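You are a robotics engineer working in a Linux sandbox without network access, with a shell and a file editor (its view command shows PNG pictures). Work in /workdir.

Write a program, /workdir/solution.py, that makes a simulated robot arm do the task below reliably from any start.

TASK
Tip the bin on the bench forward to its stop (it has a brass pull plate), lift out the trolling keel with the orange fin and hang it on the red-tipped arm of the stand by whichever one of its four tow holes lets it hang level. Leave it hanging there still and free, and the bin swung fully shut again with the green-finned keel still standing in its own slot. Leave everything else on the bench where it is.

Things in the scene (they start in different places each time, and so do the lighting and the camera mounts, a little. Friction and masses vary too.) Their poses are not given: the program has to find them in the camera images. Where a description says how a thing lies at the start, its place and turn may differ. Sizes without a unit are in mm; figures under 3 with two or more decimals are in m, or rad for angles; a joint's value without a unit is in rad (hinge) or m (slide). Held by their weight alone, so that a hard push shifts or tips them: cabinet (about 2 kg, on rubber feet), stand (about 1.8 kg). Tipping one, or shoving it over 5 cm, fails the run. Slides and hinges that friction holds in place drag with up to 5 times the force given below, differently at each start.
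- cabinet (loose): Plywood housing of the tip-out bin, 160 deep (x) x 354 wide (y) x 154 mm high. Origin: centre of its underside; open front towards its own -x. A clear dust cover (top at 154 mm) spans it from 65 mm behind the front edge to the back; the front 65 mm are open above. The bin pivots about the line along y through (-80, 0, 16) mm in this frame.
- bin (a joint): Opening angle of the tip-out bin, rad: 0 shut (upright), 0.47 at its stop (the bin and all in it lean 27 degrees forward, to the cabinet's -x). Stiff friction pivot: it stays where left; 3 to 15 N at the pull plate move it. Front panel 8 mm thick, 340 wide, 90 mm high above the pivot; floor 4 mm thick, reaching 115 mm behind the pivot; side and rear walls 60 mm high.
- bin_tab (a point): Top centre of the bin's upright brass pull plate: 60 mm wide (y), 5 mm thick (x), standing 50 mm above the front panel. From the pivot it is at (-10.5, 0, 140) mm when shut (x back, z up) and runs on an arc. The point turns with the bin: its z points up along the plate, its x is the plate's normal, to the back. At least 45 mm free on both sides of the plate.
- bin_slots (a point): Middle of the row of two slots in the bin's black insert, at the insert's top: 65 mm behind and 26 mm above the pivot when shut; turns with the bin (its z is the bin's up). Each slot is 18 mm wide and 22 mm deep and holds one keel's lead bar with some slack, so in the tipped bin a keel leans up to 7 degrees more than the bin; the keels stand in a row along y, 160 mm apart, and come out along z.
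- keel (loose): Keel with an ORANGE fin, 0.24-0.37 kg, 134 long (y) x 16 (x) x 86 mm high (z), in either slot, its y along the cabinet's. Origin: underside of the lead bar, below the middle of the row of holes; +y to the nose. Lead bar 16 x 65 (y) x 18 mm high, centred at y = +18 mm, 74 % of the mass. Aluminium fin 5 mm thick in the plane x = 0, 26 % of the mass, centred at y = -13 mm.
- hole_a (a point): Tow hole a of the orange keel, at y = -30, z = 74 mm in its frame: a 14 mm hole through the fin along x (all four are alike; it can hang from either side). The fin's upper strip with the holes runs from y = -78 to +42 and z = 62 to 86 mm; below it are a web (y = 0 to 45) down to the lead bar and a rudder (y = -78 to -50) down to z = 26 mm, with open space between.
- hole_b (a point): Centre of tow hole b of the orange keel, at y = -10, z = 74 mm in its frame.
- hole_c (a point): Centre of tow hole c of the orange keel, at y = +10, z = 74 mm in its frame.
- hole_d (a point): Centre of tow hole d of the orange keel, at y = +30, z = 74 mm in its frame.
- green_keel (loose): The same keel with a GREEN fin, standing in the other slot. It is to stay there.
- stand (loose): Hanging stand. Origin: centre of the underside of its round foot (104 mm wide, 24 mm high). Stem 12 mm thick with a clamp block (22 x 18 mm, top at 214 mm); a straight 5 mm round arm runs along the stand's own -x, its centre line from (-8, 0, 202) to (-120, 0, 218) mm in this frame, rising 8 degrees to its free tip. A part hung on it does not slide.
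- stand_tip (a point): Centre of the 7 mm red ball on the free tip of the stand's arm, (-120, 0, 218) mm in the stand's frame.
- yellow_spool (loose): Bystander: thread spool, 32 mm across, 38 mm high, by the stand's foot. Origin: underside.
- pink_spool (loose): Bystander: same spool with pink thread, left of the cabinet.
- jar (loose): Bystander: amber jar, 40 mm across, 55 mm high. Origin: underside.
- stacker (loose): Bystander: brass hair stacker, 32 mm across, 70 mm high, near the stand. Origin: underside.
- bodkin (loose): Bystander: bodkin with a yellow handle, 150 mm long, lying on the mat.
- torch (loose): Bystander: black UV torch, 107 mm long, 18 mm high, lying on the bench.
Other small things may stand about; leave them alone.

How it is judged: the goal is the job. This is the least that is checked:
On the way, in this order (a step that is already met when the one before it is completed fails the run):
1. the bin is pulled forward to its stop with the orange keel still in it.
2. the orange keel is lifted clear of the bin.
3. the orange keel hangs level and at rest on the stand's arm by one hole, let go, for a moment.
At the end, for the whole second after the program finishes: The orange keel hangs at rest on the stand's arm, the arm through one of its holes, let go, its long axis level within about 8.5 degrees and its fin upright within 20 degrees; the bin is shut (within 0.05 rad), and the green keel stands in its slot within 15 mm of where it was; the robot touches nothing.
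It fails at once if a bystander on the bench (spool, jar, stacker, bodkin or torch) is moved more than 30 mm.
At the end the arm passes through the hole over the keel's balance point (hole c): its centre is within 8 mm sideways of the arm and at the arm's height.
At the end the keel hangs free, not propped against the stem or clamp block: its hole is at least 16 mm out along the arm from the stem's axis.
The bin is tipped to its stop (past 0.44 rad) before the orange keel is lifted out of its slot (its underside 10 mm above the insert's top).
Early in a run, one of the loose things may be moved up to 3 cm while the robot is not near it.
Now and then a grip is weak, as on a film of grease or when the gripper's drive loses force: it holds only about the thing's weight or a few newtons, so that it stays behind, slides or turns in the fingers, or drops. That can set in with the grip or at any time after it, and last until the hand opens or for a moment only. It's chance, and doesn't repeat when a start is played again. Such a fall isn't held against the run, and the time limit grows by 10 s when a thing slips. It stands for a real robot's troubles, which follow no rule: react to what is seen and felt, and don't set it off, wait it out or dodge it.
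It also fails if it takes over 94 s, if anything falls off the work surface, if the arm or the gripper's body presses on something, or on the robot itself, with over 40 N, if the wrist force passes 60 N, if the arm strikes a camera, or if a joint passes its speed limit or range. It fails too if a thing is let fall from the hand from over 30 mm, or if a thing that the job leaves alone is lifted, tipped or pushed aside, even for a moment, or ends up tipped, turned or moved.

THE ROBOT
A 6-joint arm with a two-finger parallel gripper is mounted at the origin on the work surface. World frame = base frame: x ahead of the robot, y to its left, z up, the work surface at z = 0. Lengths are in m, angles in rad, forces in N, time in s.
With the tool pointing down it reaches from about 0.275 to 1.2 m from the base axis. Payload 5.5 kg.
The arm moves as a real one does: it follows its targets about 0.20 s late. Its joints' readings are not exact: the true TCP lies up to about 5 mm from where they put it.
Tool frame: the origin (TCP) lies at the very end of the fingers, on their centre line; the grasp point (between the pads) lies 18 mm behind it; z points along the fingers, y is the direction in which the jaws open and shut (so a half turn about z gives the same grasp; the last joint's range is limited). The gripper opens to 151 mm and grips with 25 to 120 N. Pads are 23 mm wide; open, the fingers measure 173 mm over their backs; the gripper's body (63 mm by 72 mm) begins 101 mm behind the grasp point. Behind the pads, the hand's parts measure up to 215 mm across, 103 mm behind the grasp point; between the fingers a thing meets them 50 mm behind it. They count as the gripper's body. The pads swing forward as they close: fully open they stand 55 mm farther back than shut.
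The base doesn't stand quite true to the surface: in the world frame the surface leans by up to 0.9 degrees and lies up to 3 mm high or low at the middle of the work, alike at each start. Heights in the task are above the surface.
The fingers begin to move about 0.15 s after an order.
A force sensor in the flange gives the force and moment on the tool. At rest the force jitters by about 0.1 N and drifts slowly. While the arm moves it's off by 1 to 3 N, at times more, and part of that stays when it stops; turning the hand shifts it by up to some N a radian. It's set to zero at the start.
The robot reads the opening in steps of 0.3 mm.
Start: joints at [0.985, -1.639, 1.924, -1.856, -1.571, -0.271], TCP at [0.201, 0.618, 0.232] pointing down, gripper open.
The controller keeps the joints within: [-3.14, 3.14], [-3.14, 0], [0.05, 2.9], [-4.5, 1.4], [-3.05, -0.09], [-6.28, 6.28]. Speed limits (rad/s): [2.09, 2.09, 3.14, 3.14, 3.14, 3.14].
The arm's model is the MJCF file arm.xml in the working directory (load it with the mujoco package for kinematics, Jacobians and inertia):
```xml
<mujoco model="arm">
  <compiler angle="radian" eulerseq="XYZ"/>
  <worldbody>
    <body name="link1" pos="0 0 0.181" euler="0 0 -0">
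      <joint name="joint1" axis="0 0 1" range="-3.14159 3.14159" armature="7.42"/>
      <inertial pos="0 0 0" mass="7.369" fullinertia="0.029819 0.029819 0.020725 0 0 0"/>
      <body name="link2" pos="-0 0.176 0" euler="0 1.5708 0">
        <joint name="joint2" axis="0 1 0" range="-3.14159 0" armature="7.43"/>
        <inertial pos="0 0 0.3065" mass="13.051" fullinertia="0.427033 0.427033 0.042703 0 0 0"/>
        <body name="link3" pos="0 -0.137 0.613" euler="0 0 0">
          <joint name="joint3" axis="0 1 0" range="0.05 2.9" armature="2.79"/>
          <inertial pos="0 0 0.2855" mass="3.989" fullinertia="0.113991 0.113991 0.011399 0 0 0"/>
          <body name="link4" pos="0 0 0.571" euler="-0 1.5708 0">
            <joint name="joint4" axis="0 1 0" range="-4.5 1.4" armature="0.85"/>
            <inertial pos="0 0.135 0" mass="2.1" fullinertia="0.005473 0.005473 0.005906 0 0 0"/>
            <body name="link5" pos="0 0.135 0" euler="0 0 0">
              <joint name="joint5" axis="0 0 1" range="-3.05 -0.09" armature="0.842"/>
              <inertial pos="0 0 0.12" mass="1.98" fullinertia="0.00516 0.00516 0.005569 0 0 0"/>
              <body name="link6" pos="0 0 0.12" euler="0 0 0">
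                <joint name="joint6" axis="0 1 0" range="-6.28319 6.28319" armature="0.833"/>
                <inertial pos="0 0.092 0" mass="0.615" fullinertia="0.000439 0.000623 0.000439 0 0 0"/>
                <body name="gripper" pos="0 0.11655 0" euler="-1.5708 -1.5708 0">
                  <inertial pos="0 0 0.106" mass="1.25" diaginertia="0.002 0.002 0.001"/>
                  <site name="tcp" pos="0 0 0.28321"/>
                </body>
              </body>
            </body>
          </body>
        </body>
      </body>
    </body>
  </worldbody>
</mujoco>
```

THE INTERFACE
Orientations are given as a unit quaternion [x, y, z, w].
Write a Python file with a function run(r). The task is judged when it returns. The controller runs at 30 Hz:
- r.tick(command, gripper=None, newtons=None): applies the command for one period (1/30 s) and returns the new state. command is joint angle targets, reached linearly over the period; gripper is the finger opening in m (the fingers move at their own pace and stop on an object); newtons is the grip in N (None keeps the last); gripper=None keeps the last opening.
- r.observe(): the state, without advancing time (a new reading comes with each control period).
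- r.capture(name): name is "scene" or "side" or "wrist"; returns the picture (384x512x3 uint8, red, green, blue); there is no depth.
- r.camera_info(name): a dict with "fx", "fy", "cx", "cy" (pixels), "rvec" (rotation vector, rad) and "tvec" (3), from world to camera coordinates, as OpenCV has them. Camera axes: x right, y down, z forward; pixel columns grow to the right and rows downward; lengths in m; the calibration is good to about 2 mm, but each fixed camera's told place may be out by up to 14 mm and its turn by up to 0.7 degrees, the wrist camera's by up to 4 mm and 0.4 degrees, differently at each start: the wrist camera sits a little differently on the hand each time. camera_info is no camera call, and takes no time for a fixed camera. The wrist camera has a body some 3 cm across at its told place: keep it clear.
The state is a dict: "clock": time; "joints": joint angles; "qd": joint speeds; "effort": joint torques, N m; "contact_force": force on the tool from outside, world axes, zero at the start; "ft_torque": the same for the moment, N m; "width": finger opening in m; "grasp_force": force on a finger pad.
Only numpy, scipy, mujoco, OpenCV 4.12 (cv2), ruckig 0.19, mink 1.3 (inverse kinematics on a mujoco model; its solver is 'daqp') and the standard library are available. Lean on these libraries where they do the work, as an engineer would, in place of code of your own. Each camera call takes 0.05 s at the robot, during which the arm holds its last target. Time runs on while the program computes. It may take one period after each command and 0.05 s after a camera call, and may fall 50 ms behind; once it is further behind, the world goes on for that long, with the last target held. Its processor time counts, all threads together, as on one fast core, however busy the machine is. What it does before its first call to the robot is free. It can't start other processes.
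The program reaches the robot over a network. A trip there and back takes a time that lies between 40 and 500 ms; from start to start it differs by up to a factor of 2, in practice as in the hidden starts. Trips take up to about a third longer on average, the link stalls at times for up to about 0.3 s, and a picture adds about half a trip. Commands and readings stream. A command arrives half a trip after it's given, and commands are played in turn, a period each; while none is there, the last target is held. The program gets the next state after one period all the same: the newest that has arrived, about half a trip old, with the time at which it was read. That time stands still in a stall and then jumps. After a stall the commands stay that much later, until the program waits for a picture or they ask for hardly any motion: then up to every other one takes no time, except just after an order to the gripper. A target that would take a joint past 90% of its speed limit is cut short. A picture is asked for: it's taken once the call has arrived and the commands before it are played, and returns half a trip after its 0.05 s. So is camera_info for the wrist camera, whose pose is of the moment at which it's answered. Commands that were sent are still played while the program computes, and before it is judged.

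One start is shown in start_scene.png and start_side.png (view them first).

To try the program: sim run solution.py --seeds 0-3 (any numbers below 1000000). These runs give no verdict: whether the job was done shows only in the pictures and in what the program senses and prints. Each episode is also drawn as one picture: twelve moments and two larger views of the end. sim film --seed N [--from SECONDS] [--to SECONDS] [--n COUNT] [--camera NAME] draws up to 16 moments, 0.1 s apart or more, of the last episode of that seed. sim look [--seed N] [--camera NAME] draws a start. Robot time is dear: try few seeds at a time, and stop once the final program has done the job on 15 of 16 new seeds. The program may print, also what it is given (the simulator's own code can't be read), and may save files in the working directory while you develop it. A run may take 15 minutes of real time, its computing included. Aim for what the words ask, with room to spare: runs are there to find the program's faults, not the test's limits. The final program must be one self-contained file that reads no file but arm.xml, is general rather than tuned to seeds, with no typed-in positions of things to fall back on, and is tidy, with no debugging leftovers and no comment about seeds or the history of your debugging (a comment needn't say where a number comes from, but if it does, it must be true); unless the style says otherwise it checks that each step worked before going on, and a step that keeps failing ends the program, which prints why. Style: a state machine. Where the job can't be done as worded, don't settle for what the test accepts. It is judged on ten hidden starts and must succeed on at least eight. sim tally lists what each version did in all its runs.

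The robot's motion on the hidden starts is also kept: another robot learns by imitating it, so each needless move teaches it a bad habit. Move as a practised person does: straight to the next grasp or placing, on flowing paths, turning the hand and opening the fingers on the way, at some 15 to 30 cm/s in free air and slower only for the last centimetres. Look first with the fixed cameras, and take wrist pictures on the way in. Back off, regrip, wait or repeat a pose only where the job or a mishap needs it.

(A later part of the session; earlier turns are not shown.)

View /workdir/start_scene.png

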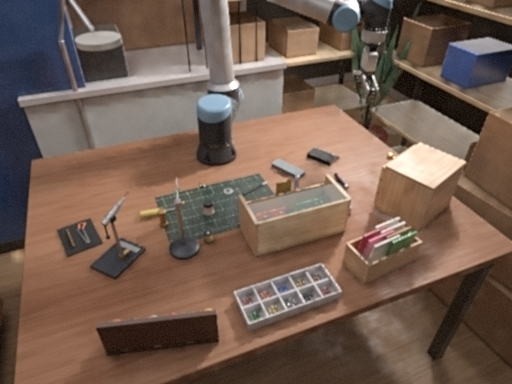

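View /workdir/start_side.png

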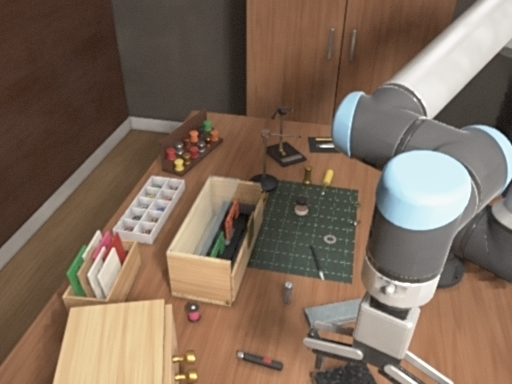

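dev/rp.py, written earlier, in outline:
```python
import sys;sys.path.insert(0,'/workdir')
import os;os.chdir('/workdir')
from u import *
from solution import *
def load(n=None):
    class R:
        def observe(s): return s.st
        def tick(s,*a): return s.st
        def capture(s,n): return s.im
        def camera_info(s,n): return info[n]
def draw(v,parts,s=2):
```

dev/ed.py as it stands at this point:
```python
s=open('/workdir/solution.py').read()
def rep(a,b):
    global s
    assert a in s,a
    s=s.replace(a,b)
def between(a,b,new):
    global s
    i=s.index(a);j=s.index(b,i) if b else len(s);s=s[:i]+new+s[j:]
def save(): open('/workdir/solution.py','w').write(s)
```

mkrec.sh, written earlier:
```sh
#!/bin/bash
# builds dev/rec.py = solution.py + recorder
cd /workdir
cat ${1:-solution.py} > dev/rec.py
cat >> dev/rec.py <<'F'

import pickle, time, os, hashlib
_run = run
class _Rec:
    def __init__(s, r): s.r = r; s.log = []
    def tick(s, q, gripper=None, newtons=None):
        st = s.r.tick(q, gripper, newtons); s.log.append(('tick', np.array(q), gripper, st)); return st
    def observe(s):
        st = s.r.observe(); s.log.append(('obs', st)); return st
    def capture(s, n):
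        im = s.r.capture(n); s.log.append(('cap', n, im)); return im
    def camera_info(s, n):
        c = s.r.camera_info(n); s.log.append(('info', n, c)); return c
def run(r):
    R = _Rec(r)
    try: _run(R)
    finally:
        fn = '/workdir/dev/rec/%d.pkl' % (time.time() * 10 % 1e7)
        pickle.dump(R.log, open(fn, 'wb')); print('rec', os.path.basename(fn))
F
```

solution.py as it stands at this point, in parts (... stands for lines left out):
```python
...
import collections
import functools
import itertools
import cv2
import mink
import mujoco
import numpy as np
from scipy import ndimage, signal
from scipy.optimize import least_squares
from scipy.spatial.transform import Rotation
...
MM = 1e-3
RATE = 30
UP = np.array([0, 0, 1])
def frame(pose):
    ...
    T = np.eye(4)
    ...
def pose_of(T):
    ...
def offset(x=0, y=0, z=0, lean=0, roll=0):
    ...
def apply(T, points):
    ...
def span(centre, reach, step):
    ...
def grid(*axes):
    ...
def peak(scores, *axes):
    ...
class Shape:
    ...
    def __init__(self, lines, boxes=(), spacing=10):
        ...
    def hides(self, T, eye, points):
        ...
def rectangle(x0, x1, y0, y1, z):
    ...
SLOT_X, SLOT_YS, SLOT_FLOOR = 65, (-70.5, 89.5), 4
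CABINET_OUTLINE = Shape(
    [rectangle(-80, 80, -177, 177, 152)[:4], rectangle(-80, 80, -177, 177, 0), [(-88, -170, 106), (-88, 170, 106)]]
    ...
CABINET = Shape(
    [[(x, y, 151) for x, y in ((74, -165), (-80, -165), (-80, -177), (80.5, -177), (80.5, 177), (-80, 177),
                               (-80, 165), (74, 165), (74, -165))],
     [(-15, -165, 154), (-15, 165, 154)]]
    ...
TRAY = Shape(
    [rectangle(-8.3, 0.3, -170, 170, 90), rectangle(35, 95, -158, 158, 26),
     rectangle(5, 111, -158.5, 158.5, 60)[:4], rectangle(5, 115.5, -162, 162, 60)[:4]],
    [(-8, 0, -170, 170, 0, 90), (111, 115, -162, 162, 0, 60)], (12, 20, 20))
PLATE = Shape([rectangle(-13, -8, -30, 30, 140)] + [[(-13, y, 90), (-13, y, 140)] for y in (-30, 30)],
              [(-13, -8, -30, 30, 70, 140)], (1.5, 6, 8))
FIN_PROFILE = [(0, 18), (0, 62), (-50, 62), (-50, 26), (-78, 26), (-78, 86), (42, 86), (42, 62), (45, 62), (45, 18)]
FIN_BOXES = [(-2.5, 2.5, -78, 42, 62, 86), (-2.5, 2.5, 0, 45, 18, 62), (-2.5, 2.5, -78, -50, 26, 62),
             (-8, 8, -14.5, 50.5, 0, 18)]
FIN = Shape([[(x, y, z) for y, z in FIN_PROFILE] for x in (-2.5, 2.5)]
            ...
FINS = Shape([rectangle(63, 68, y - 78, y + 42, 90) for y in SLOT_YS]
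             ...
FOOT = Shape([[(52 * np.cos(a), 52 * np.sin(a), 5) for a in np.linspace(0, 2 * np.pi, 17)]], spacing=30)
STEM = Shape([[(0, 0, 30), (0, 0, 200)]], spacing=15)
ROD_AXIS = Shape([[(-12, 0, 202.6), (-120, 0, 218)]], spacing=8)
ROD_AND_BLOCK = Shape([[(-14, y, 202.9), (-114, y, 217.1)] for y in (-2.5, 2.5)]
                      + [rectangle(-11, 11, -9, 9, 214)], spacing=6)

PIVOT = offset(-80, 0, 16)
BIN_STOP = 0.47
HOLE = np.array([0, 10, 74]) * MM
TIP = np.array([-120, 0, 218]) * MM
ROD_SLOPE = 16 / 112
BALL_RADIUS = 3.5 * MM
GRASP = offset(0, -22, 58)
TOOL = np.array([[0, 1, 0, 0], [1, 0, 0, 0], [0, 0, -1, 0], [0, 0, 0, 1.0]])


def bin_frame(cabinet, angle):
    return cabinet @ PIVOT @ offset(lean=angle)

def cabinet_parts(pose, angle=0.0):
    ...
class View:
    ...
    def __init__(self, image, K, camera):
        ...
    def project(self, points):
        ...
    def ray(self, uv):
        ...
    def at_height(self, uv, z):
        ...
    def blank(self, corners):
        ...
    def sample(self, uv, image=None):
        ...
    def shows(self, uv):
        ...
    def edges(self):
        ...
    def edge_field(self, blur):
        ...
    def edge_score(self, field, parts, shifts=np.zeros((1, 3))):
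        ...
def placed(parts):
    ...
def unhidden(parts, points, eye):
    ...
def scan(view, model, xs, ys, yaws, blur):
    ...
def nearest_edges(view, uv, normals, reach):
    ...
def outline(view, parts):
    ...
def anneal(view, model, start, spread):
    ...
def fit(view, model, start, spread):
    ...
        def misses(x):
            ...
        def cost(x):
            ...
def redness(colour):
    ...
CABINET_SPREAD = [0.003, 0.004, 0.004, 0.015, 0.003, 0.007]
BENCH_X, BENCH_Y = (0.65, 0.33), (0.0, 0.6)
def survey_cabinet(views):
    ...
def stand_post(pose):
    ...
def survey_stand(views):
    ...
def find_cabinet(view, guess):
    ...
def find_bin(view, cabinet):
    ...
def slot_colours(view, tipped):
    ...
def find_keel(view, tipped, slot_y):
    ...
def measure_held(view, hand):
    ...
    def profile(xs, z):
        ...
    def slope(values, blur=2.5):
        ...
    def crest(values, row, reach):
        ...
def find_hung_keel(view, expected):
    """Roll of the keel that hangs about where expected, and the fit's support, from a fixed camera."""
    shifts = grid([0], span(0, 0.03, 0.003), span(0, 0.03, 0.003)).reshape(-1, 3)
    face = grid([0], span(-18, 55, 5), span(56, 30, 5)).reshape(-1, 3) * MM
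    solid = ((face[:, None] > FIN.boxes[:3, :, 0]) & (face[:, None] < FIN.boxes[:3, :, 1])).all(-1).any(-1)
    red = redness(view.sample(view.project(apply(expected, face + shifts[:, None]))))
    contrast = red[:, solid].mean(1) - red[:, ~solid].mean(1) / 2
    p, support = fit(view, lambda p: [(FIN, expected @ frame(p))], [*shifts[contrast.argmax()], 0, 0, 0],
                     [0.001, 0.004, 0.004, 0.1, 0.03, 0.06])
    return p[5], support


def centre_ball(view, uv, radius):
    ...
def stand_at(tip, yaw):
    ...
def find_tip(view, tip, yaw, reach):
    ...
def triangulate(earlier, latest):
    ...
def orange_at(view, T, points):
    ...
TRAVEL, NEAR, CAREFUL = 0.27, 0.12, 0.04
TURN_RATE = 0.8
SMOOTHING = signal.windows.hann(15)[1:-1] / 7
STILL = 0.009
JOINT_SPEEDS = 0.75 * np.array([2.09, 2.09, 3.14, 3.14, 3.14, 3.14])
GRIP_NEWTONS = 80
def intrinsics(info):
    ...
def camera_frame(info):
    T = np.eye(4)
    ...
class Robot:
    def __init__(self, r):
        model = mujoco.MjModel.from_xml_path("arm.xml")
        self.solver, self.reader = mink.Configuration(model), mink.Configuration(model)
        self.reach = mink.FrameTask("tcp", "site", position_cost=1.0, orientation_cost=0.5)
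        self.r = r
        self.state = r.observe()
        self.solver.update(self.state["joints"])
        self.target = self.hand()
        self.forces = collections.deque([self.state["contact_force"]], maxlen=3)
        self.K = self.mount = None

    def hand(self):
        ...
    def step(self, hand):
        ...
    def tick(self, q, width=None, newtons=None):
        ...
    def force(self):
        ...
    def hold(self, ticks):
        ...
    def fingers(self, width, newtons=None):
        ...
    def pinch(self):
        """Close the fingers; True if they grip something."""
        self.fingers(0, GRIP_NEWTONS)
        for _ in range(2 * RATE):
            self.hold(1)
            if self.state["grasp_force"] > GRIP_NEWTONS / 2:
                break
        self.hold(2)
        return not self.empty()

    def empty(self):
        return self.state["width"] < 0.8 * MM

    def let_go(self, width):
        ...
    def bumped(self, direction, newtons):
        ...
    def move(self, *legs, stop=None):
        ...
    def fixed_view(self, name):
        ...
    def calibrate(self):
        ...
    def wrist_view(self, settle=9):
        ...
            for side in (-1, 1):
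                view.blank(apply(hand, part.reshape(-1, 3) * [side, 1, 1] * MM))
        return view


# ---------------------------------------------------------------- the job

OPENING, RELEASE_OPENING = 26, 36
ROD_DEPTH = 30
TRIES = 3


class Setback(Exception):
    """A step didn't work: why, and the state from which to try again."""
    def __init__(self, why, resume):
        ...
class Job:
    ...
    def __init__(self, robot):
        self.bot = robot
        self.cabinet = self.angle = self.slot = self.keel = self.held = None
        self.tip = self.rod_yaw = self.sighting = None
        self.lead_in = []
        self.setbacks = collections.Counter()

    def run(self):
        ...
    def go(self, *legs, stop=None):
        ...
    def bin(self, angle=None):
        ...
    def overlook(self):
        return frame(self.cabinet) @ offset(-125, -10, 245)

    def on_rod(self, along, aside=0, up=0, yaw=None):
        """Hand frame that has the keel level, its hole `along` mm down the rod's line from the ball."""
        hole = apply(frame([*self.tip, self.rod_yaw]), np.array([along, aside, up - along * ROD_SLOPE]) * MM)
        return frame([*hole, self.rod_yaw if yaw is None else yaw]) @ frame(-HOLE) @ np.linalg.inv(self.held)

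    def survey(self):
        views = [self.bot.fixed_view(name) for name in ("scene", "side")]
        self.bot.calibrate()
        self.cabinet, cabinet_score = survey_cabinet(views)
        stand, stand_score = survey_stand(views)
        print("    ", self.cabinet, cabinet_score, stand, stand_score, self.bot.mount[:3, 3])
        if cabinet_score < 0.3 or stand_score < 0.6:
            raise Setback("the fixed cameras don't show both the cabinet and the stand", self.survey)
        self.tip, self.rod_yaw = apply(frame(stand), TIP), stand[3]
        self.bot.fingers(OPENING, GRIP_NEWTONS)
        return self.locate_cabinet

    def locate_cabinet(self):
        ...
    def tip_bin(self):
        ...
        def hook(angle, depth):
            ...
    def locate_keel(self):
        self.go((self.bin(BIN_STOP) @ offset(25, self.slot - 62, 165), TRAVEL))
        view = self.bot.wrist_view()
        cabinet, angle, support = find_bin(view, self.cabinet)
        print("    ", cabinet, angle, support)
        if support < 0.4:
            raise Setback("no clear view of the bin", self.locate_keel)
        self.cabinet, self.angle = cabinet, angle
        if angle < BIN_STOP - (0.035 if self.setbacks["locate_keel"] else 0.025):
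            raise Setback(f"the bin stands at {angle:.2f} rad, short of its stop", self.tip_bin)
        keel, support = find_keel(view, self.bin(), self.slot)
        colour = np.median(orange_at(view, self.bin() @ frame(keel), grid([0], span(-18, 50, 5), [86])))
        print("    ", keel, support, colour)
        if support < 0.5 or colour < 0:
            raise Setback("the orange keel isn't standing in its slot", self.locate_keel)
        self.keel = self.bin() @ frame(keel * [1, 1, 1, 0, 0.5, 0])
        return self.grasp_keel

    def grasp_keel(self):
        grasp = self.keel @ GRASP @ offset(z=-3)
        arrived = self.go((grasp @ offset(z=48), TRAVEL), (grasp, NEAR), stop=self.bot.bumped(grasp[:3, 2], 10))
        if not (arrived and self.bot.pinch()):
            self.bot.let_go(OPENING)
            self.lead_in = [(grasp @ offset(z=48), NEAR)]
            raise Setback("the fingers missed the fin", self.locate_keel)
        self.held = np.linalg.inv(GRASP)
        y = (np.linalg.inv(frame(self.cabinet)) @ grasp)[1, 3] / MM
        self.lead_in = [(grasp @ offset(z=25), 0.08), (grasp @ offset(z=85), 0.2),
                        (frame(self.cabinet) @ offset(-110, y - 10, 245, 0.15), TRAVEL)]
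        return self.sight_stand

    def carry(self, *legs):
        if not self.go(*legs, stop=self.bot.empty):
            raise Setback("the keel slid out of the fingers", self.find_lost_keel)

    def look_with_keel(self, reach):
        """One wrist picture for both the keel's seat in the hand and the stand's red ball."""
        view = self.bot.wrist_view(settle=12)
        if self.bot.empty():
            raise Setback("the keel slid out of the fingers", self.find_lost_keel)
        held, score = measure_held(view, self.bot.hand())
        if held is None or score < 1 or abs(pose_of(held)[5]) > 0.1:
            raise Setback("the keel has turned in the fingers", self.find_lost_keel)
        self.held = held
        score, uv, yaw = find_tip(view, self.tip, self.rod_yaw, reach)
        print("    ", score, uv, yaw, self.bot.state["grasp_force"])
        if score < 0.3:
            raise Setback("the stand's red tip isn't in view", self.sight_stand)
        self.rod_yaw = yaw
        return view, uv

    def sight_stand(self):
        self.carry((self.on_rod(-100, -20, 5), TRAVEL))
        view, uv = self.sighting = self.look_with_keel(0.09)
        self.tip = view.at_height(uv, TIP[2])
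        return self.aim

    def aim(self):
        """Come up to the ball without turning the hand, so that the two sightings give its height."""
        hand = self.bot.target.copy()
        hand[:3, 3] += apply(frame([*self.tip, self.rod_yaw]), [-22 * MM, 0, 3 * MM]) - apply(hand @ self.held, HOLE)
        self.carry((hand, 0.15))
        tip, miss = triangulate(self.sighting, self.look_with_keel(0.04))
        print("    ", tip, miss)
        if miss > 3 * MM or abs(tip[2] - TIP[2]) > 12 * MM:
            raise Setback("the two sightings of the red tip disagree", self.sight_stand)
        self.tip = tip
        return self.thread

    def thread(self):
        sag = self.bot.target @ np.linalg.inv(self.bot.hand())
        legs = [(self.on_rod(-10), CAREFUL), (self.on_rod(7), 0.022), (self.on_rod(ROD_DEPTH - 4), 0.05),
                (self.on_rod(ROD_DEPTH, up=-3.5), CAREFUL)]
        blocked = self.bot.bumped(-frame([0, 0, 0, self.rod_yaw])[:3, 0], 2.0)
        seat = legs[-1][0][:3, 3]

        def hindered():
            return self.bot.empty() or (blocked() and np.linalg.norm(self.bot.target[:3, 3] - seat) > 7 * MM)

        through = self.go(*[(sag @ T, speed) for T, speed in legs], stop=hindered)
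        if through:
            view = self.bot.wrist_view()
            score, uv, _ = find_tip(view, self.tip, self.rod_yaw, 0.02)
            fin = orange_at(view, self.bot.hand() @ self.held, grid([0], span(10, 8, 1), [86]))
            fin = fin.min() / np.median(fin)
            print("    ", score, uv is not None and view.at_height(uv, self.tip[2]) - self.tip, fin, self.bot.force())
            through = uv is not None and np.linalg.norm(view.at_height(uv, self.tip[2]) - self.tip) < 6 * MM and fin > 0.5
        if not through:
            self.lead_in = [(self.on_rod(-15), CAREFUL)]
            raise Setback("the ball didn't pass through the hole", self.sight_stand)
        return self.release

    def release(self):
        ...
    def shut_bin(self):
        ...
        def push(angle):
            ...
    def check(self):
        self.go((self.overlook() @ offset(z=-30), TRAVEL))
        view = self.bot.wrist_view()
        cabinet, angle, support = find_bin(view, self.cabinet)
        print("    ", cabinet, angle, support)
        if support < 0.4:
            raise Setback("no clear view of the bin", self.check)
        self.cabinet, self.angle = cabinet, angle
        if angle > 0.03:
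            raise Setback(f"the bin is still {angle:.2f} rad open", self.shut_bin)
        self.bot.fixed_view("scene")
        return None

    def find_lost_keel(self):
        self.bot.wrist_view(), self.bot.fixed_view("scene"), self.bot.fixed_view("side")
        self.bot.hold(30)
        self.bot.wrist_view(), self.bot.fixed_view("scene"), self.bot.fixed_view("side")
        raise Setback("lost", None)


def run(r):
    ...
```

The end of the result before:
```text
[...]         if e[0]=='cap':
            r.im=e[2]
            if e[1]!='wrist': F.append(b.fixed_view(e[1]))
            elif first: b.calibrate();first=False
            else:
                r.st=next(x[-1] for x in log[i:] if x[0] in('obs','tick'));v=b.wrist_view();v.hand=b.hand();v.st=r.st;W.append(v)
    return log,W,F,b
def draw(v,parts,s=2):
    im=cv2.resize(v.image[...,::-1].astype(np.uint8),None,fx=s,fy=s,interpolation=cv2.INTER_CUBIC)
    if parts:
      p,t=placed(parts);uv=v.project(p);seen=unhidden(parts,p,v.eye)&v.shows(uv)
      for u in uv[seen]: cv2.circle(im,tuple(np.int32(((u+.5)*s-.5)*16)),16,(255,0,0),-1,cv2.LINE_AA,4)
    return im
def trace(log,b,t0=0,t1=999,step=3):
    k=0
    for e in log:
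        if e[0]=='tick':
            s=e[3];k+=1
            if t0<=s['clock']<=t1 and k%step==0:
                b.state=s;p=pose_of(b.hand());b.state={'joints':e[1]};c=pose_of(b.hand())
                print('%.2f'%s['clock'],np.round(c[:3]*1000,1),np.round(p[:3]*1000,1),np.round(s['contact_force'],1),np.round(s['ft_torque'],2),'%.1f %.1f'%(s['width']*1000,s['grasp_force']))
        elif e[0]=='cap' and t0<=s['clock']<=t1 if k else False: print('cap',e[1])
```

```bash
cd /workdir/dev; python - <<'E'
from rp import *
for n in range(-9,0):
    log,W,F,b=load(n)
    T=[e for e in log if e[0]=='tick']
    i=next(k for k,e in enumerate(T) if e[2]==0)
    print(n,len(T))
    def h(q): b.state={'joints':q}; return b.hand()[:3,3]*1000
    p0=h(T[i][1]);p1=h(T[i][3]['joints'])
    for k in range(i+8,i+62,3):
        s=T[k][3]
        print('  %.2f cmd %.1f act %.1f w %.1f f %.0f Fz %.1f'%(s['clock'],np.linalg.norm(h(T[k][1])-p0),np.linalg.norm(h(s['joints'])-p1),s['width']*1e3,s['grasp_force'],s['contact_force'][2]),end=' |' if n not in(-8,-4,-3,-2) else '\n') if n in (-8,-4,-3,-2,-1) else None
    print()
E
```

```text
Traceback (most recent call last):
  File "<stdin>", line 1, in <module>
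  File "/workdir/dev/rp.py", line 3, in <module>
    from u import *
ModuleNotFoundError: No module named 'u'
```

```bash
cd /workdir/dev; ls; ls -lt rec | head -20; cat u.py | head
```

```text
a.py
b1.py
b2.py
b3.py
coarse.py
ed.py
look
looks.pkl
m1.png
m2.png
mkrec.sh
p0.py
p0_1799217474.pkl
p1.pkl
p1.py
rec
rec.py
rp.py
t1.py
t2.py
t3.py
t4.py
t5.py
t6.py
t7.py
t8.py
t9.py
tip.py
u.py
v2.py
vis.py
total 129388
-rw-r--r-- 1 agent agent 6798346 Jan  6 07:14 219645691.pkl
-rw-r--r-- 1 agent agent 7830605 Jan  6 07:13 219635751.pkl
-rw-r--r-- 1 agent agent 6810171 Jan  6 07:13 219620401.pkl
-rw-r--r-- 1 agent agent 6796927 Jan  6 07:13 219618164.pkl
-rw-r--r-- 1 agent agent 6787467 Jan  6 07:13 219616796.pkl
-rw-r--r-- 1 agent agent 7235131 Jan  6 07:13 219610306.pkl
-rw-r--r-- 1 agent agent 7981936 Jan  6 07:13 219584790.pkl
-rw-r--r-- 1 agent agent 7236077 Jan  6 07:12 219577825.pkl
-rw-r--r-- 1 agent agent 7998754 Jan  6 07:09 219346499.pkl
-rw-r--r-- 1 agent agent 4328192 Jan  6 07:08 219314094.pkl
-rw-r--r-- 1 agent agent 6789832 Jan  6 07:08 219310439.pkl
-rw-r--r-- 1 agent agent 6778471 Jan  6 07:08 219310126.pkl
-rw-r--r-- 1 agent agent 6794089 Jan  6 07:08 219307609.pkl
-rw-r--r-- 1 agent agent 4306907 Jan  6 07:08 219295208.pkl
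-rw-r--r-- 1 agent agent 6793143 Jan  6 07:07 219259351.pkl
-rw-r--r-- 1 agent agent 2440083 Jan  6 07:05 2191539.pkl
-rw-r--r-- 1 agent agent 2445759 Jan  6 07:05 2191535.pkl
-rw-r--r-- 1 agent agent 2440083 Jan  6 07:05 2191528.pkl
-rw-r--r-- 1 agent agent 7238869 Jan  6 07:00 2188299.pkl
import numpy as np, cv2, pickle, glob, mujoco
from scipy.spatial.transform import Rotation as Rot
def mont(ims,cols,fn,scale=1):
    ims=[cv2.resize(i,None,fx=scale,fy=scale,interpolation=cv2.INTER_CUBIC) for i in ims]
    while len(ims)%cols: ims.append(ims[0]*0)
    cv2.imwrite(fn,np.vstack([np.hstack(ims[i:i+cols]) for i in range(0,len(ims),cols)]))
```

```bash
cd /workdir/dev; sed -i "1s#.*#import sys;sys.path[:0]=['/workdir','/workdir/dev']#" rp.py; python - <<'E'
from rp import *
for n in range(-8,0):
    log,W,F,b=load(n)
    T=[e for e in log if e[0]=='tick']
    i=next(k for k,e in enumerate(T) if e[2]==0)
    print(n,len(T))
    def h(q): b.state={'joints':q}; return b.hand()[:3,3]*1000
    p0=h(T[i][1]);p1=h(T[i][3]['joints'])
    for k in range(i+10,i+60,3):
        s=T[k][3]
        print('  %.2f cmd %.1f act %.1f w %.1f f %.0f Fz %.1f'%(s['clock'],np.linalg.norm(h(T[k][1])-p0),np.linalg.norm(h(s['joints'])-p1),s['width']*1e3,s['grasp_force'],s['contact_force'][2]))
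E
```

```text
-8 325
  9.84 cmd 0.0 act 10.7 w 14.5 f 0 Fz 0.7
  9.94 cmd 0.0 act 10.6 w 2.2 f 56 Fz -0.8
  10.05 cmd 0.0 act 10.7 w 2.2 f 57 Fz 2.1
  10.14 cmd 0.8 act 10.6 w 2.2 f 57 Fz 2.9
  10.25 cmd 4.3 act 10.8 w 5.2 f 7 Fz 2.4
  10.35 cmd 10.8 act 10.7 w 5.2 f 7 Fz 1.2
  10.45 cmd 19.6 act 9.5 w 5.2 f 7 Fz 1.4
  10.55 cmd 32.2 act 6.1 w 5.2 f 5 Fz 1.6
  10.65 cmd 49.5 act 0.5 w 4.9 f 4 Fz 1.3
  10.75 cmd 69.1 act 8.4 w 4.1 f 7 Fz -0.4
  10.85 cmd 82.3 act 20.6 w 0.0 f 0 Fz 0.5
  10.95 cmd 82.3 act 36.6 w 0.0 f 0 Fz -1.6
  11.04 cmd 82.3 act 52.6 w 0.0 f 0 Fz 1.7
  11.37 cmd 82.3 act 70.6 w 0.0 f 0 Fz 0.1
  12.34 cmd 82.3 act 71.2 w 0.0 f 0 Fz 0.1
  12.44 cmd 82.3 act 71.2 w 0.0 f 0 Fz 0.1
  12.54 cmd 82.3 act 71.2 w 0.0 f 0 Fz 0.0
-7 652
  10.02 cmd 0.0 act 8.9 w 11.7 f 1 Fz 3.5
  10.12 cmd 0.0 act 8.7 w 2.2 f 56 Fz 2.6
  10.22 cmd 0.1 act 8.8 w 2.2 f 56 Fz 3.6
  10.32 cmd 1.6 act 8.8 w 2.2 f 56 Fz 3.9
  10.42 cmd 6.2 act 8.8 w 2.2 f 56 Fz 2.8
  10.51 cmd 13.5 act 8.5 w 2.2 f 56 Fz -3.4
  10.62 cmd 23.3 act 6.5 w 2.2 f 56 Fz -4.6
  10.72 cmd 37.5 act 2.2 w 2.2 f 56 Fz -5.1
  10.82 cmd 55.9 act 4.9 w 2.2 f 56 Fz -4.6
  10.92 cmd 75.8 act 14.9 w 2.2 f 56 Fz -2.1
  11.02 cmd 95.7 act 28.4 w 2.2 f 56 Fz -3.6
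  11.12 cmd 115.5 act 45.4 w 2.2 f 57 Fz -2.8
  11.22 cmd 134.8 act 63.9 w 2.2 f 57 Fz -2.8
  11.32 cmd 150.1 act 82.9 w 2.2 f 56 Fz -3.7
  11.42 cmd 160.1 act 102.2 w 2.2 f 56 Fz -3.3
  11.52 cmd 169.2 act 120.6 w 2.2 f 57 Fz -0.6
  11.62 cmd 181.1 act 135.6 w 2.2 f 57 Fz -0.0
-6 323
  9.67 cmd 0.0 act 10.3 w 10.4 f 0 Fz -0.3
  9.76 cmd 0.0 act 10.2 w 2.5 f 58 Fz -1.0
  9.87 cmd 0.1 act 10.3 w 2.2 f 58 Fz 2.0
  9.97 cmd 1.6 act 10.3 w 2.5 f 41 Fz 2.5
  10.06 cmd 6.2 act 10.4 w 3.5 f 24 Fz 0.4
  10.17 cmd 13.5 act 9.8 w 3.5 f 23 Fz -0.5
  10.27 cmd 23.3 act 7.6 w 3.5 f 22 Fz -0.5
  10.37 cmd 37.5 act 3.1 w 3.5 f 20 Fz -1.1
  10.46 cmd 55.9 act 3.4 w 3.5 f 17 Fz -0.8
  10.57 cmd 75.8 act 14.3 w 1.6 f 22 Fz -1.8
  10.67 cmd 82.4 act 28.5 w 0.0 f 0 Fz -0.4
  10.77 cmd 82.4 act 45.7 w 0.0 f 0 Fz -1.3
  10.87 cmd 82.4 act 60.8 w 0.0 f 0 Fz 1.1
  11.18 cmd 82.4 act 71.2 w 0.0 f 0 Fz -0.8
  11.90 cmd 82.4 act 71.7 w 0.0 f 0 Fz -0.6
  12.00 cmd 82.4 act 71.6 w 0.0 f 0 Fz -0.5
  12.10 cmd 82.4 act 71.7 w 0.0 f 0 Fz -0.4
-5 623
  10.02 cmd 0.0 act 13.7 w 18.3 f 0 Fz 0.4
  10.11 cmd 0.0 act 14.0 w 4.1 f 20 Fz 7.2
  10.22 cmd 0.0 act 13.9 w 2.5 f 59 Fz 1.8
  10.32 cmd 0.3 act 13.9 w 2.5 f 59 Fz 2.6
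  10.42 cmd 2.7 act 13.9 w 2.5 f 59 Fz 2.6
  10.52 cmd 8.3 act 13.9 w 2.5 f 59 Fz 1.9
  10.62 cmd 16.4 act 13.6 w 2.5 f 59 Fz -4.1
  10.72 cmd 27.5 act 11.9 w 2.5 f 59 Fz -4.3
  10.82 cmd 43.3 act 7.7 w 2.5 f 59 Fz -4.1
  10.92 cmd 62.5 act 1.3 w 2.5 f 59 Fz -3.9
  11.03 cmd 82.4 act 9.9 w 2.2 f 59 Fz -1.8
  11.12 cmd 102.2 act 23.4 w 2.2 f 59 Fz -2.7
  11.22 cmd 122.0 act 40.4 w 2.2 f 59 Fz -4.8
  11.32 cmd 140.9 act 58.5 w 2.2 f 59 Fz -3.4
  11.42 cmd 155.9 act 75.2 w 2.2 f 59 Fz -3.8
  11.52 cmd 167.1 act 94.0 w 2.2 f 59 Fz -2.3
  11.62 cmd 178.7 act 112.7 w 2.2 f 59 Fz -3.7
-4 643
  10.01 cmd 0.0 act 12.8 w 19.7 f 0 Fz -0.6
  10.11 cmd 0.0 act 13.0 w 4.1 f 25 Fz 5.5
  10.21 cmd 0.0 act 12.7 w 2.5 f 64 Fz 5.5
  10.31 cmd 0.3 act 12.7 w 2.5 f 64 Fz 6.7
  10.41 cmd 2.7 act 12.7 w 2.5 f 64 Fz 7.1
  10.49 cmd 8.3 act 12.7 w 2.5 f 64 Fz 7.1
  10.59 cmd 16.4 act 12.5 w 2.5 f 63 Fz -1.5
  10.71 cmd 27.5 act 11.0 w 2.5 f 63 Fz -4.8
  10.80 cmd 43.3 act 7.5 w 2.5 f 63 Fz -3.6
  10.90 cmd 62.5 act 1.4 w 2.5 f 63 Fz -4.8
  11.01 cmd 82.4 act 8.9 w 2.5 f 63 Fz -5.8
  11.11 cmd 102.2 act 21.7 w 2.5 f 64 Fz -4.2
  11.21 cmd 122.0 act 38.3 w 2.5 f 64 Fz -5.5
  11.31 cmd 140.7 act 56.7 w 2.5 f 64 Fz -4.7
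  11.41 cmd 154.5 act 75.7 w 2.5 f 64 Fz -4.2
  11.51 cmd 163.6 act 95.0 w 2.5 f 64 Fz -4.8
  11.61 cmd 173.0 act 113.9 w 2.5 f 64 Fz -2.0
-3 671
  9.68 cmd 0.0 act 8.3 w 9.0 f 0 Fz 0.1
  9.78 cmd 0.0 act 8.2 w 2.5 f 62 Fz 2.1
  9.88 cmd 0.1 act 8.2 w 2.5 f 62 Fz 3.4
  9.97 cmd 1.6 act 8.2 w 3.0 f 37 Fz 1.6
  10.07 cmd 6.2 act 8.2 w 4.6 f 11 Fz 1.6
  10.18 cmd 13.5 act 7.6 w 4.6 f 10 Fz 1.4
  10.27 cmd 23.3 act 5.5 w 4.6 f 10 Fz 0.8
  10.38 cmd 37.5 act 0.9 w 4.6 f 9 Fz -0.6
  10.47 cmd 55.9 act 7.0 w 2.2 f 49 Fz -5.6
  10.57 cmd 75.7 act 17.5 w 2.2 f 50 Fz -5.8
  10.68 cmd 95.3 act 32.0 w 2.2 f 50 Fz -2.5
  10.77 cmd 114.8 act 47.6 w 2.2 f 50 Fz -5.2
  10.87 cmd 133.8 act 66.0 w 2.2 f 50 Fz -4.5
  10.97 cmd 149.4 act 86.3 w 2.2 f 50 Fz -5.1
  11.07 cmd 159.4 act 103.6 w 2.2 f 50 Fz -2.6
  11.17 cmd 167.4 act 121.7 w 2.2 f 50 Fz -2.2
  11.27 cmd 178.0 act 136.6 w 2.2 f 50 Fz -2.6
-2 334
  10.66 cmd 0.0 act 14.2 w 19.7 f 0 Fz -1.7
  10.76 cmd 0.0 act 14.5 w 4.1 f 20 Fz 4.2
  10.86 cmd 0.0 act 14.2 w 2.2 f 57 Fz 0.1
  10.96 cmd 0.3 act 14.2 w 2.2 f 57 Fz 0.6
  11.06 cmd 2.7 act 14.3 w 3.8 f 20 Fz 1.8
  11.16 cmd 8.3 act 14.3 w 4.1 f 17 Fz 1.4
  11.26 cmd 16.4 act 14.0 w 4.1 f 17 Fz 0.3
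  11.36 cmd 27.5 act 12.4 w 4.1 f 16 Fz -0.3
  11.46 cmd 43.3 act 8.4 w 4.1 f 14 Fz -0.8
  11.56 cmd 62.5 act 2.1 w 4.1 f 12 Fz -1.6
  11.66 cmd 82.2 act 7.4 w 2.7 f 17 Fz -3.7
  11.76 cmd 88.7 act 20.6 w 0.0 f 0 Fz -3.5
  11.86 cmd 88.7 act 37.2 w 0.0 f 0 Fz -4.1
  11.95 cmd 88.7 act 53.7 w 0.0 f 0 Fz -0.3
  12.35 cmd 88.7 act 73.6 w 0.0 f 0 Fz -1.9
  13.30 cmd 88.7 act 73.9 w 0.0 f 0 Fz -1.8
  13.40 cmd 88.7 act 73.9 w 0.0 f 0 Fz -1.6
-1 646
  10.18 cmd 0.0 act 9.4 w 11.7 f 1 Fz 2.2
  10.28 cmd 0.0 act 9.3 w 2.5 f 57 Fz 4.2
  10.38 cmd 0.1 act 9.3 w 2.5 f 57 Fz 4.1
  10.48 cmd 1.6 act 9.3 w 2.5 f 57 Fz 4.7
  10.58 cmd 6.2 act 9.3 w 2.5 f 57 Fz 3.8
  10.68 cmd 13.5 act 8.9 w 2.5 f 57 Fz -2.3
  10.78 cmd 23.3 act 7.1 w 2.5 f 57 Fz -4.9
  10.88 cmd 37.5 act 3.2 w 2.2 f 57 Fz -4.6
  10.98 cmd 55.9 act 4.4 w 2.2 f 57 Fz -4.8
  11.08 cmd 75.7 act 14.4 w 2.2 f 57 Fz -2.7
  11.18 cmd 95.1 act 28.0 w 2.2 f 58 Fz -3.0
  11.28 cmd 114.2 act 45.0 w 2.2 f 58 Fz -3.7
  11.38 cmd 133.0 act 63.4 w 2.2 f 58 Fz -2.6
  11.48 cmd 149.1 act 82.0 w 2.2 f 58 Fz -4.0
  11.58 cmd 161.2 act 101.0 w 2.2 f 58 Fz -3.4
  11.68 cmd 172.5 act 119.3 w 2.2 f 58 Fz -1.0
  11.78 cmd 186.2 act 135.1 w 2.2 f 58 Fz -1.5
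```

```bash
cd /workdir/dev; python - <<'E'
from ed import *
rep("GRASP = offset(0, -22, 58)","GRASP = offset(0, -30, 58)")
rep('''        self.hold(2)
        return not self.empty()
''','''        self.hold(2)
        self.firm = self.state["grasp_force"]
        return not self.empty()

    def slack(self):
        return self.state["grasp_force"] < 0.65 * self.firm
''')
rep("self.K = self.mount = None","self.K = self.mount = self.firm = None")
rep('''        self.keel = self.bin() @ frame(keel * [1, 1, 1, 0, 0.5, 0])
''','''        x, y, z = apply(frame(keel), [0, 0, FIN_TOP * MM]) / MM
        lean = np.clip((SLOT_X - x) / FIN_TOP, 0, 0.13)
        self.keel = self.bin() @ offset(x, y, z, lean) @ offset(z=-FIN_TOP)
''')
rep("BIN_STOP = 0.47\n","BIN_STOP = 0.47\nFIN_TOP = 86\n")
between("    def grasp_keel(self):","    def sight_stand(self):",'''    def grasp_keel(self):
        grasp = self.keel @ GRASP @ offset(z=-3)
        if not (self.go((grasp, NEAR), stop=self.bot.bumped(grasp[:3, 2], 10)) and self.bot.pinch()):
            self.bot.let_go(OPENING)
            self.lead_in = [(grasp @ offset(z=48), NEAR)]
            raise Setback("the fingers missed the fin", self.locate_keel)
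        self.held = np.linalg.inv(GRASP)
        return self.lift_keel

    def lift_keel(self):
        """Draw the keel out along the slot and carry straight on to where the stand comes into view."""
        grasp = self.bot.target
        y = (np.linalg.inv(frame(self.cabinet)) @ grasp)[1, 3] / MM

        def lift():
            return np.linalg.norm(self.bot.target[:3, 3] - grasp[:3, 3]) / MM

        def failing():
            return self.bot.empty() or (self.bot.slack() and lift() < 20)

        if self.go((grasp @ offset(z=25), 0.08), (grasp @ offset(z=85), 0.2),
                   (frame(self.cabinet) @ offset(-110, y - 10, 245, 0.15), TRAVEL), (self.lookout(), TRAVEL),
                   stop=failing):
            return self.sight_stand
        if lift() < 20:
            self.bot.let_go(REGRIP_OPENING)
            raise Setback("the grip went slack with the keel still in its slot", self.grasp_keel)
        self.bot.fingers(OPENING)
        raise Setback("the keel slid out of the fingers", self.locate_keel if lift() < 150 else self.find_lost_keel)

    def look_with_keel(self, reach):
        """One wrist picture for both the keel's seat in the hand and the stand's red ball."""
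        view = self.bot.wrist_view(settle=12)
        if self.bot.empty():
            raise Setback("the keel slid out of the fingers", self.find_lost_keel)
        held, score = measure_held(view, self.bot.hand())
        if score < 2 or abs(pose_of(held)[5]) > 0.25:
            raise Setback("the keel has turned in the fingers", self.find_lost_keel)
        if np.linalg.norm(apply(held, HOLE) - apply(self.held, HOLE)) < 3 * MM and self.sighting:
            held = frame((pose_of(held) + pose_of(self.held)) / 2)
        self.held = held
        score, uv, yaw = find_tip(view, self.tip, self.rod_yaw, reach)
        print("    ", score, uv, yaw, self.bot.state["grasp_force"])
        if score < 0.3:
            raise Setback("the stand's red tip isn't in view", self.resurvey_stand)
        self.rod_yaw = yaw
        return view, uv

    def resurvey_stand(self):
        stand, _ = survey_stand([self.bot.fixed_view(name) for name in ("scene", "side")])
        self.tip, self.rod_yaw = apply(frame(stand), TIP), stand[3]
        return self.back_to_lookout

    def back_to_lookout(self):
        self.go((self.lookout(), NEAR))
        return self.sight_stand

''')
rep('''        self.carry((self.on_rod(-100, -20, 5), TRAVEL))
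        view, uv''','''        self.sighting = None
        view, uv''')
rep("self.carry((hand, 0.15))","self.go((hand, 0.15), stop=self.bot.empty)")
rep('disagree", self.sight_stand)','disagree", self.back_to_lookout)')
rep('''        return self.grasp_keel

    def grasp_keel''','''        self.lead_in = [(self.keel @ GRASP @ offset(z=45), TRAVEL)]
        return self.grasp_keel

    def grasp_keel''')
rep('''    def survey(self):''','''    def lookout(self):
        return self.on_rod(-100, -20, 5)

    def survey(self):''')
rep('''        blocked = self.bot.bumped(-frame''','''        self.free_force = self.bot.force()
        blocked = self.bot.bumped(-frame''')
rep('''            self.lead_in = [(self.on_rod(-15), CAREFUL)]
            raise Setback("the ball didn't pass through the hole", self.sight_stand)
        return self.release
''','''            raise Setback("the ball didn't pass through the hole", self.unthread)
        return self.release

    def unthread(self):
        """Back away from the stand, first taking any load off the hole's rim, where the ball would catch."""
        self.bot.hold(15)
        if self.bot.empty():
            return self.release

        def load():
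            return (self.bot.force() - self.free_force)[2]

        if abs(load()) > 1.5:
            sign = np.sign(load())
            self.go((offset(z=12 * sign) @ self.bot.target, 0.01), stop=lambda: load() * sign < 1.5)
        outward = frame([0, 0, 0, self.rod_yaw])[:3, :3] @ [-1, 0, ROD_SLOPE]
        hand = self.bot.target.copy()
        hand[:3, 3] += outward * ((self.on_rod(-20) - hand)[:3, 3] @ outward)
        if not self.go((hand, 0.025), stop=self.bot.bumped(-outward, 2.5)):
            raise Setback("the ball catches in the hole", self.unthread)
        return self.back_to_lookout
''')
rep("self.tip = self.rod_yaw = self.sighting = None","self.tip = self.rod_yaw = self.sighting = self.free_force = None")
rep("OPENING, RELEASE_OPENING = 26, 36","OPENING, REGRIP_OPENING, RELEASE_OPENING = 26, 16, 36")
rep("TRIES = 3","TRIES = 4")
rep('''        self.bot.fixed_view("scene")
        return None
''','''        green = slot_colours(view, self.bin())[1 - SLOT_YS.index(self.slot)]
        scene = self.bot.fixed_view("scene")
        roll, colour = find_hung_keel(scene, self.on_rod(ROD_DEPTH, up=-4.5) @ self.held)
        print("    ", green, roll, colour)
        return None
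''')
rep('''    return p[5], support

''','''    return p[5], np.median(orange_at(view, expected @ frame(p), face[solid] / MM))

''')
save()
E
cd ..; dev/mkrec.sh; sim run dev/rec.py --seeds 15-20
```

```text
seed 15: ran (26.46 s, 0.63 s of it while the program computed)
  peaks (forces smoothed over 0.04 s; joint_speed as a share of its limit): {'wrist_N': 23.23, 'joint_speed': 0.41}
  printed:
    0.0 survey
         [0.635 0.195 0.    0.15  0.    0.   ] 0.9026891 [ 0.62 -0.15  0.   -0.24  0.    0.  ] 1.358097 [0.005  0.0803 0.2239]
    1.1 locate_cabinet
         [ 0.6386  0.187   0.0025  0.1497 -0.0008 -0.0128] 0.6926229508196722 [-0.153   0.2906]
    4.2 tip_bin
    6.6 locate_keel
         [ 0.6361  0.1865  0.0033  0.1439 -0.0093 -0.0093] 0.46750510941627443 0.7219730941704036
         [ 0.0635  0.0896  0.0045 -0.0052 -0.0303 -0.0088] 0.7666666666666667 0.10559341
    8.7 grasp_keel
    10.5 lift_keel
    13.4 sight_stand
         held [ 30.8   -58.791   0.005   3.116  -0.132  73.185   2.906]
         0.6396878 [391.1925 125.84  ] -0.24 59.23284921882441
    14.1 aim
         held [ 31.2   -58.439   0.01    3.047   0.259  75.552   2.823]
         0.73077106 [280.0929 148.9671] -0.252 59.24157046531036
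         [ 0.501  -0.125   0.2209] 0.0009226747244826602
    15.8 thread
         0.70902365 [-0.0002  0.0001  0.    ] 0.9868619 [-0.7573  0.0102  0.2576]
    18.5 release
         0.11954598
    19.2 shut_bin
    22.9 check
         [ 0.6379  0.187   0.0032  0.1511  0.0023 -0.0083] -0.0039417188213425125 0.7420814479638009
         -0.14754938 -0.007615992953477351 0.12797733
    done: the keel hangs level and the bin is shut
    rec 219981249.pkl
seed 16: ran (32.65 s, 0.75 s of it while the program computed)
  peaks (forces smoothed over 0.04 s; joint_speed as a share of its limit): {'wrist_N': 19.2, 'joint_speed': 0.45}
  printed:
    0.0 survey
         [0.62 0.15 0.   0.   0.   0.  ] 0.84126014 [ 0.608 -0.186  0.    -0.03   0.     0.   ] 1.2678663 [0.0016 0.0803 0.2239]
    0.8 locate_cabinet
         [ 0.6055  0.1478  0.0028 -0.0409  0.0028 -0.003 ] 0.6529680365296804 [ 0.2552 -0.1461]
    3.9 tip_bin
    6.3 locate_keel
         [ 0.5999  0.1478  0.0044 -0.0413 -0.0061 -0.0064] 0.4619782874541278 0.7049180327868853
         [ 0.0639 -0.0699  0.0061 -0.0021 -0.0208 -0.0022] 0.8352941176470589 0.10804934
    8.2 grasp_keel
    10.0 lift_keel
    12.5 sight_stand
         held [ 26.8   -64.336  -0.08    3.053  -3.47   73.409   5.407]
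         0.6003517 [366.4589 147.0796] 0.018000000000000002 54.11345919364674
    13.2 aim
         held [ 27.    -64.34   -0.08    3.192  -3.219  74.686   5.023]
         0.7698152 [286.2622 142.4635] 0.006000000000000002 54.12755304076079
         [ 0.4682 -0.2013  0.2179] 0.000744690824548364
    14.6 thread
    thread: the ball didn't pass through the hole
    15.7 unthread
    unthread: the ball catches in the hole
    17.0 unthread
    18.8 back_to_lookout
    19.9 sight_stand
         held [ 27.4   -63.758  -0.075   2.995  -3.082  70.909   5.718]
         0.5672246 [404.5559 114.8096] -0.018 54.23882125546953
    20.5 aim
         held [ 27.    -65.947  -0.08    3.425  -3.167  73.833   5.501]
         0.7245166 [281.7174 146.918 ] 0.018000000000000006 54.24007180216165
         [ 0.4734 -0.2007  0.2261] 0.00014551462954081256
    22.2 thread
         0.6471017 [-0.0002 -0.      0.    ] 0.96999514 [ 0.9454  0.4581 -3.7166]
    24.8 release
         0.12075898
    25.4 shut_bin
    29.4 check
         [ 0.604   0.1455  0.0049 -0.0463  0.008  -0.0144] 0.009302485914916836 0.7511961722488039
         -0.15931079 0.027920706916983853 0.12643445
    done: the keel hangs level and the bin is shut
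    rec 219990216.pkl
seed 17: ran (25.56 s, 0.66 s of it while the program computed)
  peaks (forces smoothed over 0.04 s; joint_speed as a share of its limit): {'wrist_N': 19.23, 'joint_speed': 0.39}
  printed:
    0.0 survey
         [0.59  0.075 0.    0.    0.    0.   ] 0.883086 [ 0.596 -0.264  0.    -0.03   0.     0.   ] 1.1881528 [0.0016 0.0803 0.2239]
    0.9 locate_cabinet
         [ 0.5935  0.075   0.0056 -0.0353 -0.0031  0.0037] 0.5580357142857143 [-0.1755  0.2953]
    4.1 tip_bin
    6.5 locate_keel
         [ 0.5913  0.0749  0.0047 -0.0396 -0.0066 -0.0057] 0.4533794895746961 0.75
         [ 0.0679  0.0892  0.0044  0.0047  0.0226 -0.0038] 0.7752808988764045 0.11261121
    8.2 grasp_keel
    9.9 lift_keel
    13.1 sight_stand
         held [ 30.    -59.412   0.005   4.293   0.315  81.938   6.104]
         0.50795686 [377.5458 114.0599] -0.03 58.69218896441453
    13.7 aim
         held [ 30.6   -59.01    0.015   4.625   0.836  80.895   5.424]
         0.62808347 [285.0045 150.0431] -0.041999999999999996 58.69737974531745
         [ 0.4608 -0.2558  0.2206] 0.0010849240790701624
    15.2 thread
         0.6342924 [ 0.0001 -0.0008  0.    ] 0.9767511 [-0.9821  0.3107  6.0082]
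    17.8 release
         0.12936305
    18.4 shut_bin
    22.3 check
         [ 0.5939  0.0749  0.0042 -0.0335  0.0081 -0.0039] -0.0022328692353808174 0.6889952153110048
         -0.16795784 -0.007258787437862346 0.099611215
    done: the keel hangs level and the bin is shut
    rec 219980442.pkl
seed 18: ran (25.98 s, 0.66 s of it while the program computed)
  peaks (forces smoothed over 0.04 s; joint_speed as a share of its limit): {'wrist_N': 21.12, 'joint_speed': 0.39}
  printed:
    0.0 survey
         [ 0.56  0.09  0.   -0.15  0.    0.  ] 0.7633847 [ 0.59  -0.288  0.     0.     0.     0.   ] 1.1327641 [0.0004 0.0803 0.2239]
    0.8 locate_cabinet
         [ 0.5595  0.0721  0.0034 -0.1624  0.0046 -0.0023] 0.7232142857142857 [-0.1655  0.3385]
    4.2 tip_bin
    6.7 locate_keel
         [ 0.5558  0.0724  0.0052 -0.168  -0.0064 -0.0057] 0.46516976978562474 0.7314814814814815
         [ 0.0635  0.0902  0.0048  0.0005 -0.031   0.0015] 0.7303370786516854 0.1012267
    8.3 grasp_keel
    10.0 lift_keel
    13.3 sight_stand
         held [ 30.    -60.339   0.005   4.381  -0.122  72.758   6.052]
         0.64401776 [362.3367 154.6601] 0.06 57.338842143217335
    13.9 aim
         held [ 30.4   -59.67    0.01    4.741   0.256  71.971   4.925]
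         0.72216105 [286.7765 148.8468] 0.06 57.34525347241288
         [ 0.4456 -0.3129  0.2225] 2.3843813208827617e-05
    15.3 thread
         0.6918037 [-0.      0.0001  0.    ] 0.9818503 [-0.3811 -0.9394 -0.6374]
    17.9 release
         0.13032284
    18.6 shut_bin
    22.7 check
         [ 0.5584  0.0718  0.0048 -0.1629  0.0068 -0.0036] 0.0016702386796714362 0.6941747572815534
         -0.1711018 -0.03392600032683154 0.12286998
    done: the keel hangs level and the bin is shut
    rec 219980846.pkl
seed 19: ran (27.07 s, 0.67 s of it while the program computed)
  peaks (forces smoothed over 0.04 s; joint_speed as a share of its limit): {'wrist_N': 18.85, 'joint_speed': 0.4}
  printed:
    0.0 survey
         [ 0.665  0.21   0.    -0.15   0.     0.   ] 0.66549444 [ 0.638 -0.21   0.    -0.12   0.     0.   ] 1.3276023 [0.0033 0.0804 0.2239]
    1.0 locate_cabinet
         [ 0.6693  0.21    0.     -0.1783 -0.0005 -0.0066] 0.6510638297872341 [-0.1911  0.2964]
    4.2 tip_bin
    6.7 locate_keel
         [ 0.6683  0.2111  0.0012 -0.1738 -0.0042  0.0019] 0.4626761871378648 0.639269406392694
         [ 0.0632  0.0904  0.0048  0.0001 -0.0299 -0.0046] 0.782608695652174 0.11360918
    8.4 grasp_keel
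    10.2 lift_keel
    13.6 sight_stand
         held [ 29.4   -60.276   0.01    4.682   0.444  71.882   7.235]
         0.41768098 [419.132  127.7478] -0.132 61.70043882756133
    14.3 aim
         held [ 29.4   -59.959   0.01    3.41    0.435  71.07    6.45 ]
         0.6368705 [283.3962 154.0385] -0.10800000000000001 61.71177726822785
         [ 0.5353 -0.2048  0.2199] 0.0008280764142688413
    16.0 thread
         0.65364695 [-0.      0.0002  0.    ] 0.97641194 [-0.2224  0.163  -3.273 ]
    18.7 release
         0.12850982
    19.4 shut_bin
    23.6 check
         [ 0.6686  0.2102  0.0009 -0.1728  0.0034  0.0022] -0.008622545349810485 0.6745283018867925
         -0.1826196 -0.05055855483333953 0.09748523
    done: the keel hangs level and the bin is shut
    rec 220010722.pkl
seed 20: ran (27.55 s, 0.69 s of it while the program computed)
  peaks (forces smoothed over 0.04 s; joint_speed as a share of its limit): {'wrist_N': 21.25, 'joint_speed': 0.38}
  printed:
    0.0 survey
         [0.62  0.045 0.    0.    0.    0.   ] 0.85353106 [ 0.572 -0.408  0.     0.09   0.     0.   ] 1.3903613 [0.0007 0.0803 0.2239]
    1.0 locate_cabinet
         [ 0.6117  0.051   0.0011  0.0422 -0.0013 -0.0023] 0.7064220183486238 [-0.1603  0.3067]
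    4.7 tip_bin
    7.2 locate_keel
         [ 0.6094  0.0514  0.0031  0.0335 -0.0066 -0.0077] 0.4634376432309919 0.7194570135746606
         [ 0.0637  0.0882  0.0046 -0.001  -0.0276 -0.002 ] 0.7752808988764045 0.11202068
    8.8 grasp_keel
    10.6 lift_keel
    14.2 sight_stand
         held [ 29.6   -60.996   0.      3.744  -0.258  67.937   5.696]
         0.561201 [393.7691 118.3888] 0.102 59.819430102470506
    14.9 aim
         held [ 29.8   -60.052   0.      3.734  -0.275  69.434   6.459]
         0.7038847 [286.5624 151.0722] 0.102 59.8363775360081
         [ 0.4484 -0.4192  0.2207] 0.0002586338967757327
    16.5 thread
         0.6664216 [-0.0003 -0.0003  0.    ] 0.98135227 [-1.9984 -0.6988 -2.7524]
    19.2 release
         0.1232696
    19.9 shut_bin
    24.1 check
         [ 0.6109  0.0494  0.0029  0.0381  0.0027 -0.0102] 0.0012477667849629826 0.7294685990338164
         -0.1533893 -0.008167208178595663 0.12038333
    done: the keel hangs level and the bin is shut
    rec 220010528.pkl
seed 15 drawn, picture: /workdir/pics/film_30_15.png
seed 16 drawn, picture: /workdir/pics/film_30_16.png
seed 17 drawn, picture: /workdir/pics/film_30_17.png
seed 18 drawn, picture: /workdir/pics/film_30_18.png
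seed 19 drawn, picture: /workdir/pics/film_30_19.png
seed 20 drawn, picture: /workdir/pics/film_30_20.png
6 run
```

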